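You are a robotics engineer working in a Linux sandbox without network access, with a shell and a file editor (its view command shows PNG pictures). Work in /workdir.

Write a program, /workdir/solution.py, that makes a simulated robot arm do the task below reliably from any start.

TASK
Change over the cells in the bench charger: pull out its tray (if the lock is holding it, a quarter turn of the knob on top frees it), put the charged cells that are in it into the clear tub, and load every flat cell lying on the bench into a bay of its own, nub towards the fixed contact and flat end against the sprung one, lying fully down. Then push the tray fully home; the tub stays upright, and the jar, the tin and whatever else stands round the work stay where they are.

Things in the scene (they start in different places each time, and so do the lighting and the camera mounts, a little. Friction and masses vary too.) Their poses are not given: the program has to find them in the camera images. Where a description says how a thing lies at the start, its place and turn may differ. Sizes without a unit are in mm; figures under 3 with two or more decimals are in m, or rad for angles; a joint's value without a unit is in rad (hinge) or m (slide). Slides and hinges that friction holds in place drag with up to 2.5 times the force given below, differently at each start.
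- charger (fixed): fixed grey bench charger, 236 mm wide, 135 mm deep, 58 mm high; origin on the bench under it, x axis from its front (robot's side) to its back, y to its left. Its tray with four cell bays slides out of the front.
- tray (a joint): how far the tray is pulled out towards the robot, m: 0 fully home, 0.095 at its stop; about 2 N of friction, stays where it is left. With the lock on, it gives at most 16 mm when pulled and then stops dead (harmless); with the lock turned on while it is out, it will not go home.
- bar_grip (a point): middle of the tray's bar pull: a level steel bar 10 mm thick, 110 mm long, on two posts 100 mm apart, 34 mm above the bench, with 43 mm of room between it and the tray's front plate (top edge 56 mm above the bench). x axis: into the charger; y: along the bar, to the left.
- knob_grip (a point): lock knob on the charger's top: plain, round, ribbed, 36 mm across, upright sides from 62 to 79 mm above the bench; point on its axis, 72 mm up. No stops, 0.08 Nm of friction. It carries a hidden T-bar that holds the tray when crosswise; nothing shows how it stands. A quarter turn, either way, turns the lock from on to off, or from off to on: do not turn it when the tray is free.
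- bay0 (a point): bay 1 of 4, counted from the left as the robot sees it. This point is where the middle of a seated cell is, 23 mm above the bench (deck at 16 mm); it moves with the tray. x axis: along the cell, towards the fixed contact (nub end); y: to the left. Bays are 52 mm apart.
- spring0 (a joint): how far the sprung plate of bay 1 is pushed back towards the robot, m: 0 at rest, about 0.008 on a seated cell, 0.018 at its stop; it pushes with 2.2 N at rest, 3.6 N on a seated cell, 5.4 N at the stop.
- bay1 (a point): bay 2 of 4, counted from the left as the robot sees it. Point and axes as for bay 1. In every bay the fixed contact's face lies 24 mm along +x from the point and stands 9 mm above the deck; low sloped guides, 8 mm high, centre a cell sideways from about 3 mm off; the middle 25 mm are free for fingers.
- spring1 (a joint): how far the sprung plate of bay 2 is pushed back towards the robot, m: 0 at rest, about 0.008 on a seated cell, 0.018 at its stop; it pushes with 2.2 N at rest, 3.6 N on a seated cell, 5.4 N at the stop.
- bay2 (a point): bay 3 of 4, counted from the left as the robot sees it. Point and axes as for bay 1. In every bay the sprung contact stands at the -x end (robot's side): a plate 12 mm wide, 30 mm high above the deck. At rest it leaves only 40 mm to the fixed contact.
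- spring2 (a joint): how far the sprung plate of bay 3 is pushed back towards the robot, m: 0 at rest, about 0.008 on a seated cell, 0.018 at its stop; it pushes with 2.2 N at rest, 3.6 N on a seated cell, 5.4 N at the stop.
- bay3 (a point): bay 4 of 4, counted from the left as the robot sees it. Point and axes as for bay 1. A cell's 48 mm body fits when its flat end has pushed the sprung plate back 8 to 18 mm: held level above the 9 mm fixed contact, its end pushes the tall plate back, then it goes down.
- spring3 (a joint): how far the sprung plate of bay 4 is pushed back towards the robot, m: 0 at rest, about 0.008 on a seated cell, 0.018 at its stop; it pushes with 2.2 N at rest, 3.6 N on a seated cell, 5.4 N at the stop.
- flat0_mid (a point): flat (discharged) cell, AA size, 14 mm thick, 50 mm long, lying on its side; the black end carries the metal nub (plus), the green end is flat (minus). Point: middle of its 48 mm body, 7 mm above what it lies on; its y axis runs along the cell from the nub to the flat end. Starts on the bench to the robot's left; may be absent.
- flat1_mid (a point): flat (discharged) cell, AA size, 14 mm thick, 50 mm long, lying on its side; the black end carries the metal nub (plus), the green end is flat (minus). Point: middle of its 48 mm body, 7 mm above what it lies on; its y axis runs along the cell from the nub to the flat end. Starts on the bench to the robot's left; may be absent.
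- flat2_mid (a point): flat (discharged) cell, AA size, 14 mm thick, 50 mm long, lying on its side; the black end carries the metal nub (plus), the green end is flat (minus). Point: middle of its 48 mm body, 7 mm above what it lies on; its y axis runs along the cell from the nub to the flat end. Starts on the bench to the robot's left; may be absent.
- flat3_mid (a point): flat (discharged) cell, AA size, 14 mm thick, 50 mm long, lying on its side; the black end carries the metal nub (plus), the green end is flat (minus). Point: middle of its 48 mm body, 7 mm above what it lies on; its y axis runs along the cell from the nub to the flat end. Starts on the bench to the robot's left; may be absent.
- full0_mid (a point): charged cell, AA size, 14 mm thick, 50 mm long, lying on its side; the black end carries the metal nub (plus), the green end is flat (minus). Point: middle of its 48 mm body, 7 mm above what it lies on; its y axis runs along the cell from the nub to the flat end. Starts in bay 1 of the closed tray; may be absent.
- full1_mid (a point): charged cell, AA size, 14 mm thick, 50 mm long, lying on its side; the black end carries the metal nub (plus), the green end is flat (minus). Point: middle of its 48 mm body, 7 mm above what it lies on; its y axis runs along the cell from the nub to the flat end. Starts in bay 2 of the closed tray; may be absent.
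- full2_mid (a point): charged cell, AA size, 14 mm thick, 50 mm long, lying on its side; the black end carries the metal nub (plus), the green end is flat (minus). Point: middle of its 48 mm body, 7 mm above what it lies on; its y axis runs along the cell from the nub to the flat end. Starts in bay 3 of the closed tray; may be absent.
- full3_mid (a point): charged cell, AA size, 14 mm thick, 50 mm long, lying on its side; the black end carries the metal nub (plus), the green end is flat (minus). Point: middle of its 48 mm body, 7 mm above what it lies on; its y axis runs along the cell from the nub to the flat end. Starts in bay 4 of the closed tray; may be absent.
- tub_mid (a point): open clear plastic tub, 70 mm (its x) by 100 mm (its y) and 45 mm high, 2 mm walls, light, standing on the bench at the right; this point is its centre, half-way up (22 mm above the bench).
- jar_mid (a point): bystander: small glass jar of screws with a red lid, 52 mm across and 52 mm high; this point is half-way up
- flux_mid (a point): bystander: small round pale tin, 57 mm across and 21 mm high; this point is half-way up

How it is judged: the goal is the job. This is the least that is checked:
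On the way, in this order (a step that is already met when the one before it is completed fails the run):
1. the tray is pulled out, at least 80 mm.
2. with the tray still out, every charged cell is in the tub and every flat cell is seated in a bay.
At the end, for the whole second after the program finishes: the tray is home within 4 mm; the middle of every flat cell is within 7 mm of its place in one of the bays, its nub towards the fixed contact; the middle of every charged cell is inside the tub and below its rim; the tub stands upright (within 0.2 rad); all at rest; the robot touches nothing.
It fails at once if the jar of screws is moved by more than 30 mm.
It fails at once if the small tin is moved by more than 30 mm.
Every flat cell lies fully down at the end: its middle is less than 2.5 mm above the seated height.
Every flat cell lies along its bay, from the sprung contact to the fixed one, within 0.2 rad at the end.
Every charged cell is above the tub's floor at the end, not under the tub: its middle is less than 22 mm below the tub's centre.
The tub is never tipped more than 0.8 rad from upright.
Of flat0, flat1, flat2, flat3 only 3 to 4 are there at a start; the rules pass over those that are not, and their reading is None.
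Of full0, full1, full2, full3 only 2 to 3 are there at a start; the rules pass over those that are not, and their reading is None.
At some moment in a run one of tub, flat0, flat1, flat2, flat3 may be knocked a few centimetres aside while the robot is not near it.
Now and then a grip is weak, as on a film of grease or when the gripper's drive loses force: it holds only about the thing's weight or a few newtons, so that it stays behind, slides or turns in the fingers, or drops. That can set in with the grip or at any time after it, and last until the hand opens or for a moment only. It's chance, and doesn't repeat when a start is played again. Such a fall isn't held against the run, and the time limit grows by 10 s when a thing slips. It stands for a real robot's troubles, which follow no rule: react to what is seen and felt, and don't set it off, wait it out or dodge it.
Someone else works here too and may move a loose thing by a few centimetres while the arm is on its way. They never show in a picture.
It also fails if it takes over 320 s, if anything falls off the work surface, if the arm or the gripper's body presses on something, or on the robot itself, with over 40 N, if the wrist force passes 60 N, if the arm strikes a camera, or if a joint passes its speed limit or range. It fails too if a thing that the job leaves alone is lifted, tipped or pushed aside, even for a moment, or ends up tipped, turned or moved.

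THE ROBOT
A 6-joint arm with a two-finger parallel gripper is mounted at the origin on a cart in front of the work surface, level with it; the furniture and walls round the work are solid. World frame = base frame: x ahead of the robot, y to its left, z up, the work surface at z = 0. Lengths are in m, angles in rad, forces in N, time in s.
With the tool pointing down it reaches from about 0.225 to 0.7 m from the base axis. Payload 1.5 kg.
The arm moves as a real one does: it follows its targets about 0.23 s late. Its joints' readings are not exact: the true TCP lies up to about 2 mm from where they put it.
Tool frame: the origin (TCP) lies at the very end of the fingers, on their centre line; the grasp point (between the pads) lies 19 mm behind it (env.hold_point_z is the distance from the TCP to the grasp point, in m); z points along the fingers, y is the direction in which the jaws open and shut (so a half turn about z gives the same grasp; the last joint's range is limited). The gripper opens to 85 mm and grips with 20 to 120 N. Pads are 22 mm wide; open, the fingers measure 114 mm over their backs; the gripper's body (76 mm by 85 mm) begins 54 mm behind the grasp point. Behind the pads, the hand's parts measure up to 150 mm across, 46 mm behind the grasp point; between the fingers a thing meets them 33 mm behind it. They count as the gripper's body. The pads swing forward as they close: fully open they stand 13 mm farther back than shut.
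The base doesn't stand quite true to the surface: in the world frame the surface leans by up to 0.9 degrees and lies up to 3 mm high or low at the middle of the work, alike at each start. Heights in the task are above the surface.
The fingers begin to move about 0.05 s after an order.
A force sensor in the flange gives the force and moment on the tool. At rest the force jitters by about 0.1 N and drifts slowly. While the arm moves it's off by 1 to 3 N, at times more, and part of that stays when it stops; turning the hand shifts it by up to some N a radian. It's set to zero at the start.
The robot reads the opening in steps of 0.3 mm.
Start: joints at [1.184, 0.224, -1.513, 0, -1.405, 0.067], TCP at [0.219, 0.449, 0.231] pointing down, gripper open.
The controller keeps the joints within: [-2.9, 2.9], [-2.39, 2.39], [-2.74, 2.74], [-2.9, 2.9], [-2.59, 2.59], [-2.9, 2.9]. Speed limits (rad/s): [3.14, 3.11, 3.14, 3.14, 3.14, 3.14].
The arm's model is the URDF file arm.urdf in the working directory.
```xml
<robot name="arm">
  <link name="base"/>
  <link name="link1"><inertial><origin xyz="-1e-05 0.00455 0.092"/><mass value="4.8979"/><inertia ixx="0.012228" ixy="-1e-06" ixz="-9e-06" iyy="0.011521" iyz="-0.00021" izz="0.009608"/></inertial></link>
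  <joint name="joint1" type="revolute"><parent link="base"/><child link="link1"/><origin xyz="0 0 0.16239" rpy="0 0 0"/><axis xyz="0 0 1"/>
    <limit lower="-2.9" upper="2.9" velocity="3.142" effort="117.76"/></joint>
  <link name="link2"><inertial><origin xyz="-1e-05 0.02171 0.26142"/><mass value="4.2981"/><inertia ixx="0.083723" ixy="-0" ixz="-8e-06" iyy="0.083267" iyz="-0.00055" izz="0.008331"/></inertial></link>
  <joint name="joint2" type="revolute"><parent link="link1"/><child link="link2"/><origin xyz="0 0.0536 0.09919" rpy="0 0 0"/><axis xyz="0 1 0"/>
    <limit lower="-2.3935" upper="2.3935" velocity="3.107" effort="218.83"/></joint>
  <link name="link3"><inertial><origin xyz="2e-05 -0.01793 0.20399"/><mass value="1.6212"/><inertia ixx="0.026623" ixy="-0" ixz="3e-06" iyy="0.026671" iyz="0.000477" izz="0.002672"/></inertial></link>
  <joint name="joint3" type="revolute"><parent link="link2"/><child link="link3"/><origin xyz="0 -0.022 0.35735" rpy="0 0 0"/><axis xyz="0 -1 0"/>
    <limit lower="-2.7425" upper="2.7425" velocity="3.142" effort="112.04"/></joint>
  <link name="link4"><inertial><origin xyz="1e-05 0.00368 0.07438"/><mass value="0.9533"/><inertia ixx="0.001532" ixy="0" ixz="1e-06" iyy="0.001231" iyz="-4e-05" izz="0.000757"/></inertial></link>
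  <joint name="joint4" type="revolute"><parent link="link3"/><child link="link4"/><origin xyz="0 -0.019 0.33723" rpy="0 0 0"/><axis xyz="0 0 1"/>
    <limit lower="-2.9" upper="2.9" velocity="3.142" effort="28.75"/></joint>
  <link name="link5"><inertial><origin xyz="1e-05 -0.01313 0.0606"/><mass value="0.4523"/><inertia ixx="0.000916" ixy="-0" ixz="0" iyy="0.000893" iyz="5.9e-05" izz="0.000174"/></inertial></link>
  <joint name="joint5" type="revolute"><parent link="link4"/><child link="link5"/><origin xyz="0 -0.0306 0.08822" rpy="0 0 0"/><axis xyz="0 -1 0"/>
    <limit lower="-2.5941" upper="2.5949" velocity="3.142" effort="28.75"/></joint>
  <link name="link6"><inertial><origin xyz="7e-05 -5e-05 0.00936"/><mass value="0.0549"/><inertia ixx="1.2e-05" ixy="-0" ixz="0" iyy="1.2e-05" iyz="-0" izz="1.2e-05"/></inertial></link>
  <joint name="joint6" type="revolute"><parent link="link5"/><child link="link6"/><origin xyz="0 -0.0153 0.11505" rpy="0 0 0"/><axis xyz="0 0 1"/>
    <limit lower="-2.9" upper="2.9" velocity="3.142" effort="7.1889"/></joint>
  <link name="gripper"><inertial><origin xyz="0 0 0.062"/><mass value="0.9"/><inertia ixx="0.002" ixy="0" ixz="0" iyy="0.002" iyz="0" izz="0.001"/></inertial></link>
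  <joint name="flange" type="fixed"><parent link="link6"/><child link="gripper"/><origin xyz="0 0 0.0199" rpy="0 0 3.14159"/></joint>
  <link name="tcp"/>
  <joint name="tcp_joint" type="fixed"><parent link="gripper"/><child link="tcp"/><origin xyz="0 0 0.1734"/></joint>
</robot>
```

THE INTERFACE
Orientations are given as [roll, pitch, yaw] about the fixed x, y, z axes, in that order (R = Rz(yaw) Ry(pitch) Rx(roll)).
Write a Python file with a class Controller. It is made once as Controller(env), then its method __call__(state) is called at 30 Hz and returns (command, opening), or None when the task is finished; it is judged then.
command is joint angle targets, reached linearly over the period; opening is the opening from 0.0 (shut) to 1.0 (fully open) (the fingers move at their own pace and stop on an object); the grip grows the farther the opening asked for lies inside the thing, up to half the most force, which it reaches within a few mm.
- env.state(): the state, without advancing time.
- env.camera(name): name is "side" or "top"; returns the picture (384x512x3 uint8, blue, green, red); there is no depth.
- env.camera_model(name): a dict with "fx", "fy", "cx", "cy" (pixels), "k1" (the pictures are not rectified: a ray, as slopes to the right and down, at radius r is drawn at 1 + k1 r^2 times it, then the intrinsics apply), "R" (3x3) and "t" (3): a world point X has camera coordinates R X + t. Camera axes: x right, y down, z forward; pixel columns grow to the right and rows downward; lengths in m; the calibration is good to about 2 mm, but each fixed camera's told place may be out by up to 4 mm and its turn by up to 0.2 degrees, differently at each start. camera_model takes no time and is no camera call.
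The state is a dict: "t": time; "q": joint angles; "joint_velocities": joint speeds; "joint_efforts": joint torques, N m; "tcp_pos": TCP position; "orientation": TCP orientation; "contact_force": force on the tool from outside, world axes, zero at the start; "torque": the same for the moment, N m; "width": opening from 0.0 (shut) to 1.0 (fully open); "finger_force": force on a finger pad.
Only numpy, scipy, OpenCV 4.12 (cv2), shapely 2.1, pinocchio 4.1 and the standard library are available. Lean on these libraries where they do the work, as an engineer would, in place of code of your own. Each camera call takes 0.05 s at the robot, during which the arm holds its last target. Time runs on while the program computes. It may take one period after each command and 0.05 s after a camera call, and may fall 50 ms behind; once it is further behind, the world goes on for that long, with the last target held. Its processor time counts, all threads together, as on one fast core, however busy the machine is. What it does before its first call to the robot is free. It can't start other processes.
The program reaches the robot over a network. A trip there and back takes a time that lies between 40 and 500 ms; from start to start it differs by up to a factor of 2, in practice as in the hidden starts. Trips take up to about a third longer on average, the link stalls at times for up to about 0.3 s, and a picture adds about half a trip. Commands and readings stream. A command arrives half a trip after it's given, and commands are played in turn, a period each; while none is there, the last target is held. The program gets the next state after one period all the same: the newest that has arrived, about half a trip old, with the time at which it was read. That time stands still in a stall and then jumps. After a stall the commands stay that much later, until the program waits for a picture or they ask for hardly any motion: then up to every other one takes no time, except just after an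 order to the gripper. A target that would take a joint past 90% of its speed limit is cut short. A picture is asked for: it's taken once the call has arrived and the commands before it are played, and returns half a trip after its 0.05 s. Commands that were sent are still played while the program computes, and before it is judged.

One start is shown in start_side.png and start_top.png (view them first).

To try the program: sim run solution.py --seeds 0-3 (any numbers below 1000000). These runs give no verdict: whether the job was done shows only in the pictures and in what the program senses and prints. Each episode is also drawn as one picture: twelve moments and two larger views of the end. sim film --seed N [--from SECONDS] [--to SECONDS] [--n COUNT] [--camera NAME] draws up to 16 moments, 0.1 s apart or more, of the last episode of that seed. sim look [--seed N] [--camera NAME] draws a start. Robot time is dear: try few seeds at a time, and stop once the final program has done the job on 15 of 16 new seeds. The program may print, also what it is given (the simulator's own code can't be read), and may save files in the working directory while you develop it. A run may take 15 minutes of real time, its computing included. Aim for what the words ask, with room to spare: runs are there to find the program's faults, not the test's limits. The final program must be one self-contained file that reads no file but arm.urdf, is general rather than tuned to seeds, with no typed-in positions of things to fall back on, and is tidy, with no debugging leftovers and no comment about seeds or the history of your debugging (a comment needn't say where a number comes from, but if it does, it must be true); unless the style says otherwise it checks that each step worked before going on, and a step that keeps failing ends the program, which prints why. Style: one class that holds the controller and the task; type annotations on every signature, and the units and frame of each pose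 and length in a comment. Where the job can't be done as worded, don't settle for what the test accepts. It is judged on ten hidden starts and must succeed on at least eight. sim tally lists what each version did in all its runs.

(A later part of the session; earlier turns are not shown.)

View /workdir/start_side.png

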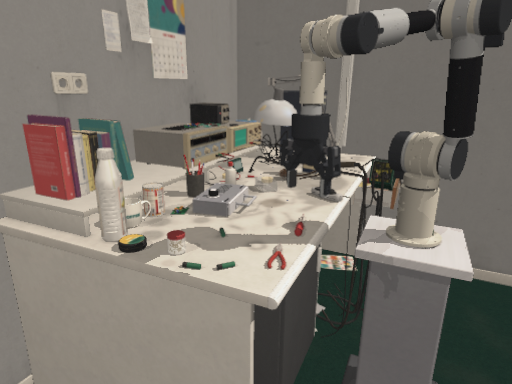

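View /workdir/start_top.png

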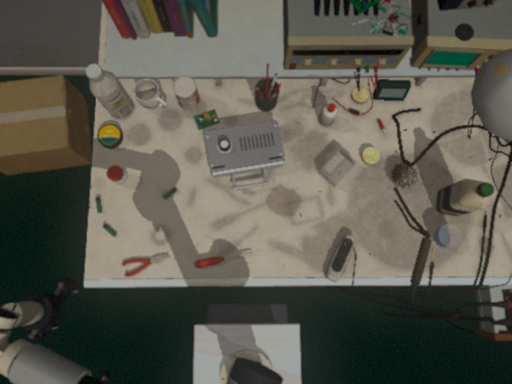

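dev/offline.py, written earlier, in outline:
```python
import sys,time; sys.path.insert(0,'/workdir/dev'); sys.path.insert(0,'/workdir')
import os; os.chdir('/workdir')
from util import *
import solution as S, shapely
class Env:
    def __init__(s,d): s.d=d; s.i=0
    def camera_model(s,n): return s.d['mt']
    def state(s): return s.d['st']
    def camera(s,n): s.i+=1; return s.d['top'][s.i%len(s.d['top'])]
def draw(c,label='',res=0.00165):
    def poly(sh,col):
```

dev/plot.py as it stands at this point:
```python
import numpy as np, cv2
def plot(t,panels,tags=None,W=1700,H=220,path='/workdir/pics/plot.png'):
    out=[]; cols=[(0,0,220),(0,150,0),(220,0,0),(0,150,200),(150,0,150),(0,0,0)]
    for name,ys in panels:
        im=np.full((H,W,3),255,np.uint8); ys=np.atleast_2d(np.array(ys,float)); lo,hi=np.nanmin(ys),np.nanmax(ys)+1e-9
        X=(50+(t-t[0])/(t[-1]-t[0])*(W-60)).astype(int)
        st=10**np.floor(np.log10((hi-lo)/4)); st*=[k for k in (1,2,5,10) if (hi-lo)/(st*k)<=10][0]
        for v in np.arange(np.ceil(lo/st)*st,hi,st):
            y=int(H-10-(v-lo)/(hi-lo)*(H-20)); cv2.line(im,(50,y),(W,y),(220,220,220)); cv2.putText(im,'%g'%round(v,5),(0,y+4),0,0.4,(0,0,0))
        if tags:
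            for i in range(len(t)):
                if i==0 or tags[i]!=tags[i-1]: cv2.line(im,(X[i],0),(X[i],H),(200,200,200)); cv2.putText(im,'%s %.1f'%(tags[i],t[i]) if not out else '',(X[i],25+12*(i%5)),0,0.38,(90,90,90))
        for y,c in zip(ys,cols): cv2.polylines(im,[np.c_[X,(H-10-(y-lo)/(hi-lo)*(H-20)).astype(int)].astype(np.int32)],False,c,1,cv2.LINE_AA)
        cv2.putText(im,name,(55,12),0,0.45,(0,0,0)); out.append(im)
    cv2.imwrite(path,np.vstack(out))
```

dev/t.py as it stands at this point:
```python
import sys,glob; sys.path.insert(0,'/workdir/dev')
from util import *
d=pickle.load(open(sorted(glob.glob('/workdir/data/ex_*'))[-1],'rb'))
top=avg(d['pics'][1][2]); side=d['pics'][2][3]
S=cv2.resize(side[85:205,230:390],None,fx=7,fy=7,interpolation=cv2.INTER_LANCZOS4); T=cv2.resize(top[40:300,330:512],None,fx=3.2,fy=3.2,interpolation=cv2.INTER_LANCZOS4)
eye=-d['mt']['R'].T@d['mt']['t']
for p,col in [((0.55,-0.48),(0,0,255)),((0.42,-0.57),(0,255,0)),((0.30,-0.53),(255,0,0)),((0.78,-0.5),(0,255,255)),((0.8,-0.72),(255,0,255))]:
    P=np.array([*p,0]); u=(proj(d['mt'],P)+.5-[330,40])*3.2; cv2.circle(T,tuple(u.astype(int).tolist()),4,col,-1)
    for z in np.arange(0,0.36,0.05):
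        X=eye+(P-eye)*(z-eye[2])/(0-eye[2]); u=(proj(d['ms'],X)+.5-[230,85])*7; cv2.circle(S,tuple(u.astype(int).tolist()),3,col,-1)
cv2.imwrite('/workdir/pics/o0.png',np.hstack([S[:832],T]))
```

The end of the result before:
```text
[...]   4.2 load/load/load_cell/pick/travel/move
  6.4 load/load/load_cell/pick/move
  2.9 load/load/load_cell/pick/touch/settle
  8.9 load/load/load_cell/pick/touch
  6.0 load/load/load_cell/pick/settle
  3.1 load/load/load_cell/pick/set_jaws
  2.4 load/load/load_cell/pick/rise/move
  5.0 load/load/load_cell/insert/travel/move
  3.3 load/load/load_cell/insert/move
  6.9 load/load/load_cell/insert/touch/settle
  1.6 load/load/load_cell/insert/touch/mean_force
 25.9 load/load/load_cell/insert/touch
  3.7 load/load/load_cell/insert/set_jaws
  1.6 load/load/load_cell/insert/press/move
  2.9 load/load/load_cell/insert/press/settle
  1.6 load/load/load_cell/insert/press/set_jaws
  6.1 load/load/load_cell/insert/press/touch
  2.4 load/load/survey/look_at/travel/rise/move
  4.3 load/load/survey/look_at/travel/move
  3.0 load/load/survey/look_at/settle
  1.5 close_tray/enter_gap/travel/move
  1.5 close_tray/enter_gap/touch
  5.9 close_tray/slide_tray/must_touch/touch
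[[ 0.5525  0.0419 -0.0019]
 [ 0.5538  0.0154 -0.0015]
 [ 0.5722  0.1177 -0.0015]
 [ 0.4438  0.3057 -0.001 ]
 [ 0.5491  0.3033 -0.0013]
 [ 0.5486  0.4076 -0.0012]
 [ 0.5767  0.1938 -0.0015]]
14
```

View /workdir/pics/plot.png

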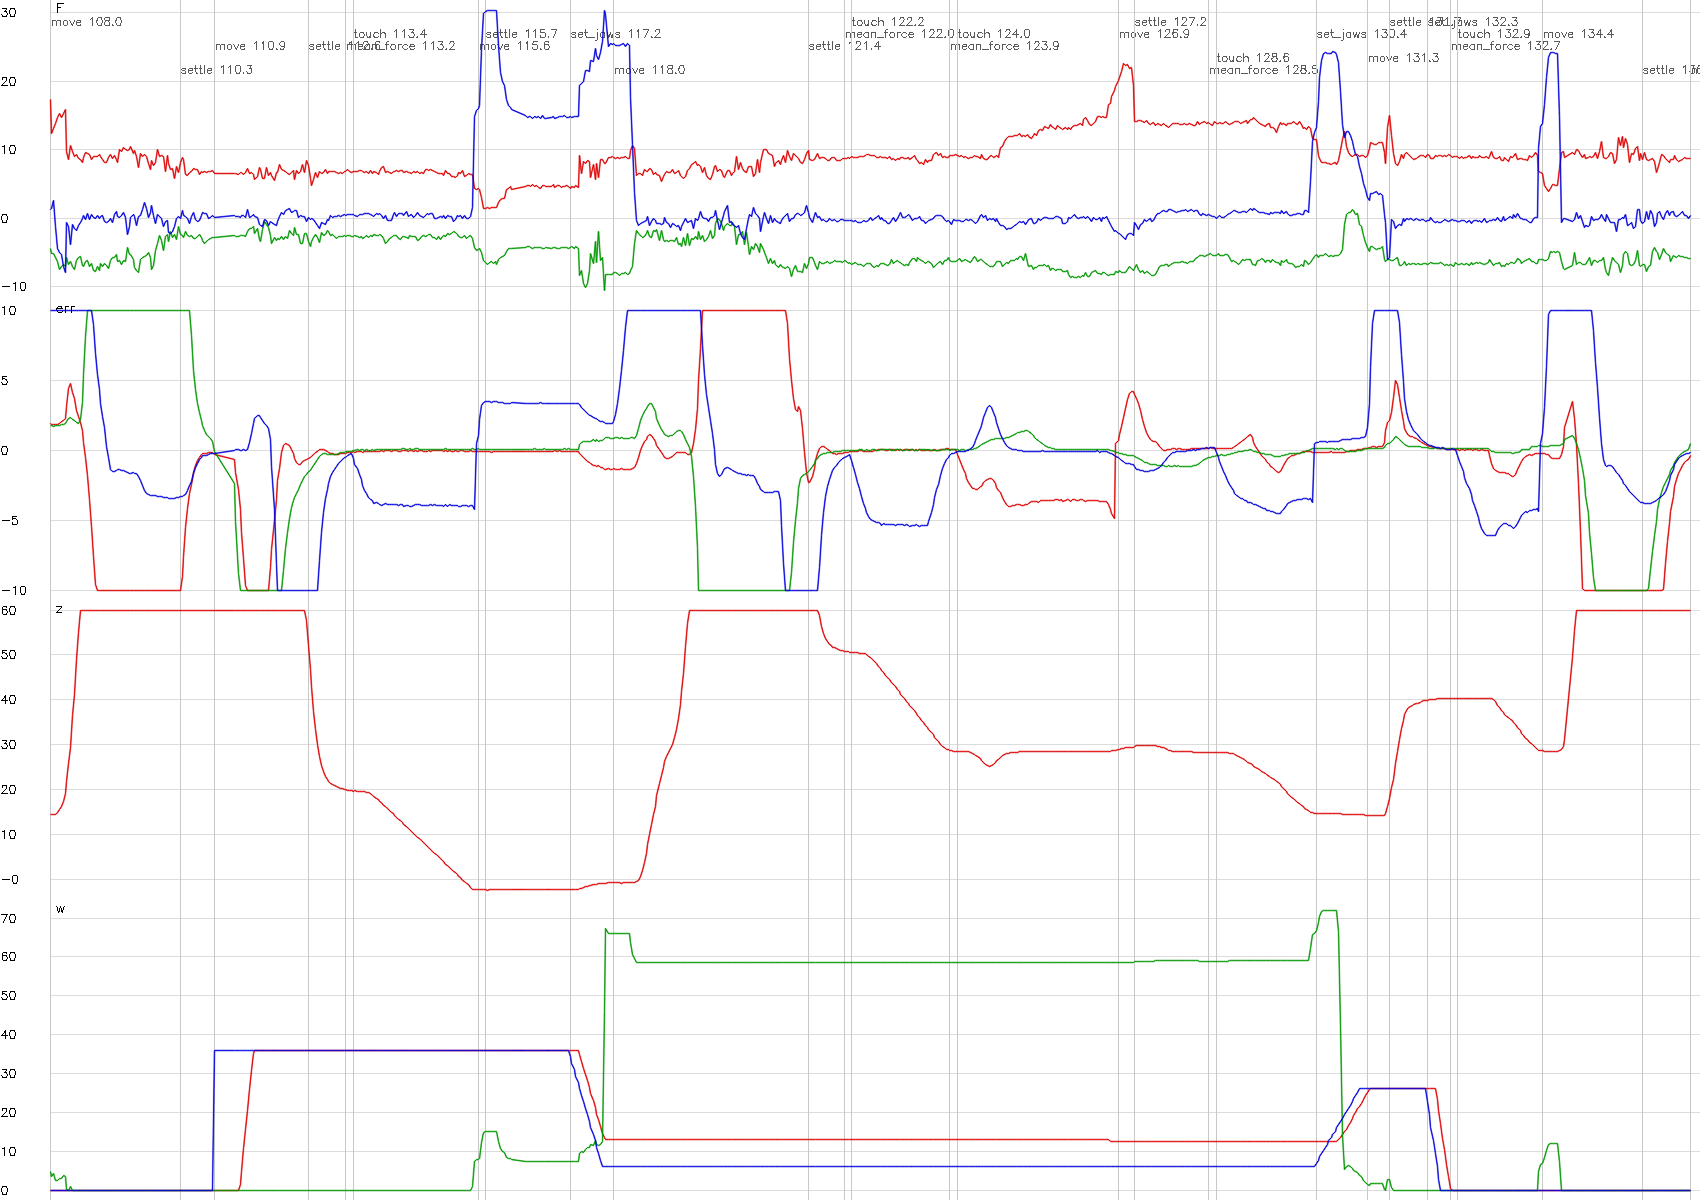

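```bash
cd /workdir; cat > dev/t.py <<'E'
import sys; sys.path.insert(0,'/workdir/dev')
from offline import *; from plot import plot
d=pickle.load(open(f'/workdir/data/r0.pkl','rb')); L=d['log']; c=S.Controller(Env(load(0)))
Q=[]
for l in L: c.aim(l[2],l[4]); Q.append(c.q.copy())
Q=np.array(Q); t=np.array([l[1]['t'] for l in L]); g=lambda k:np.array([l[1][k] for l in L]); q=g('q'); e=g('joint_efforts'); F=g('contact_force')
i=(t>142)&(t<147.5)|(t>1e9)
k=np.where(i)[0][len(np.where(i)[0])//2]
plot(t[i],[('j%d'%(j+1),[np.clip(1000*(Q[i,j]-q[k,j]),-20,20),np.clip(1000*(q[i,j]-q[k,j]),-20,20)]) for j in (1,2,4)]+[('eff',(e[i]-e[k])[:,[1,2,4]].T),('F',F[i].T)],[l[0].split('/')[-1] for l,m in zip(L,i) if m],W=850,H=250,path='/workdir/pics/a.png')
i=(t>122.5)&(t<132); k=np.where(i)[0][45]
plot(t[i],[('j%d'%(j+1),[np.clip(1000*(Q[i,j]-q[k,j]),-60,60),np.clip(1000*(q[i,j]-q[k,j]),-60,60)]) for j in (1,2,4)]+[('eff',(e[i]-e[k])[:,[1,2,4]].T),('F',F[i].T)],[l[0].split('/')[-1] for l,m in zip(L,i) if m],W=850,H=250,path='/workdir/pics/b.png')
cv2.imwrite('/workdir/pics/plot.png',np.hstack([cv2.imread('/workdir/pics/a.png'),cv2.imread('/workdir/pics/b.png')]))
ims=[]
for p in d['pics']:
    c.picture=p['img'].astype(np.float32); c.camera=p['cam']; c.hidden=c.arm_cover(p['q']).astype(np.float32); c.charger=p['charger']; c.pulled=p['pulled']; c.bench_points=p['bp']
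    if not ims: c.bench=c.find_bench(); c.charger=c.find_charger()
    tub=c.find_tub(); c.tub=tub if tub is not None else c.tub; c.cell_info=[]; c.cells=c.find_cells(); print(p['t'],c.tub.round(3),c.tub_score,[i[1:] for i in c.cell_info],[(c.to_local(c.bay_pose(b),k)*1000).round(1) for k in c.cells if (b:=c.bay_of(k)) is not None]); ims.append(draw(c,'%.0f %s'%(p['t'],p['tag'][-30:]),0.002))
sheet(ims,'o',3,15)
E
python3 dev/t.py
```

View /workdir/pics/plot.png

View /workdir/pics/o0.png

```text
0.0 [ 0.527 -0.267  1.134] 0.8710242509841919 [(0.98, 0.73, 0.36), (0.94, 0.7, 0.36), (0.92, 0.69, 0.34), (0.92, 0.7, 0.33)] []
24.4583 [ 0.524 -0.267  1.134] 0.8787082433700562 [(0.97, 0.72, 0.37), (0.96, 0.69, 0.36), (1.17, 0.91, 0.34), (1.17, 0.92, 0.34), (0.92, 0.69, 0.34), (0.92, 0.7, 0.34)] [array([-10.9,   0.6]), array([-11.2,   0.7])]
35.6917 [ 0.524 -0.267  1.134] 0.8768081068992615 [(0.95, 0.72, 0.36), (0.94, 0.69, 0.36), (1.17, 0.91, 0.34), (0.9, 0.68, 0.34), (0.9, 0.68, 0.34)] [array([-11.2,   0.8])]
45.8167 [ 0.524 -0.267  1.134] 0.8524922132492065 [(0.98, 0.73, 0.37), (0.95, 0.69, 0.36), (1.19, 0.92, 0.33), (0.92, 0.69, 0.33), (0.92, 0.69, 0.34)] [array([-11.2,   0.7])]
58.1917 [ 0.524 -0.267  1.047] 0.83814537525177 [(0.94, 0.72, 0.37), (0.9, 0.68, 0.34), (0.92, 0.68, 0.38), (0.9, 0.69, 0.34)] []
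66.2167 [ 0.524 -0.267  1.134] 0.8221166133880615 [(0.94, 0.73, 0.37), (0.92, 0.7, 0.34), (0.94, 0.7, 0.37), (0.92, 0.7, 0.33)] []
110.9083 [ 0.524 -0.267  1.134] 0.8217914700508118 [(0.79, 0.75, 0.27), (0.95, 0.69, 0.35), (0.57, 0.42, 0.37), (0.91, 0.68, 0.33)] []
136.9667 [ 0.524 -0.267  1.134] 0.8092108964920044 [(0.94, 0.7, 0.33), (1.2, 0.9, 0.37), (0.95, 0.69, 0.37), (0.94, 0.7, 0.33)] [array([-10.6,   1. ])]
140.075 [ 0.524 -0.267  1.134] 0.8093826770782471 [(1.21, 0.89, 0.38), (0.95, 0.7, 0.35), (0.93, 0.68, 0.34)] [array([-10.4,   1.1])]
165.9 [ 0.524 -0.267  1.134] 0.8092785477638245 [(1.21, 0.91, 0.37), (0.95, 0.69, 0.37), (1.21, 0.91, 0.34), (0.93, 0.69, 0.34)] [array([-10.5,   1.1]), array([-10.7,   1. ])]
168.3167 [ 0.524 -0.267  1.134] 0.8044137954711914 [(1.22, 0.89, 0.38), (0.93, 0.69, 0.36), (1.18, 0.9, 0.34), (0.93, 0.69, 0.33)] [array([-10.5,   1.1]), array([-10.6,   1. ])]
194.8 [ 0.524 -0.267  1.134] 0.8072900772094727 [(1.21, 0.9, 0.37), (1.2, 0.91, 0.36), (1.21, 0.92, 0.37), (0.91, 0.68, 0.33)] [array([-10.5,   1. ]), array([-10.7,   0.9]), array([-10.6,   1. ])]
197.0333 [ 0.524 -0.267  1.134] 0.81324303150177 [(1.23, 0.9, 0.38), (1.18, 0.9, 0.36), (1.23, 0.91, 0.38), (0.77, 0.82, 0.18)] [array([-10.6,   1.1]), array([-10.8,   1. ]), array([-10.6,   1. ])]
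221.8833 [ 0.524 -0.267  1.134] 0.8095411658287048 [(1.18, 0.88, 0.38), (1.18, 0.9, 0.35), (1.21, 0.91, 0.37), (1.18, 0.91, 0.35)] [array([-10.5,   1.1]), array([-10.8,   0.9]), array([-10.5,   1. ]), array([-10.8,   1.3])]
```

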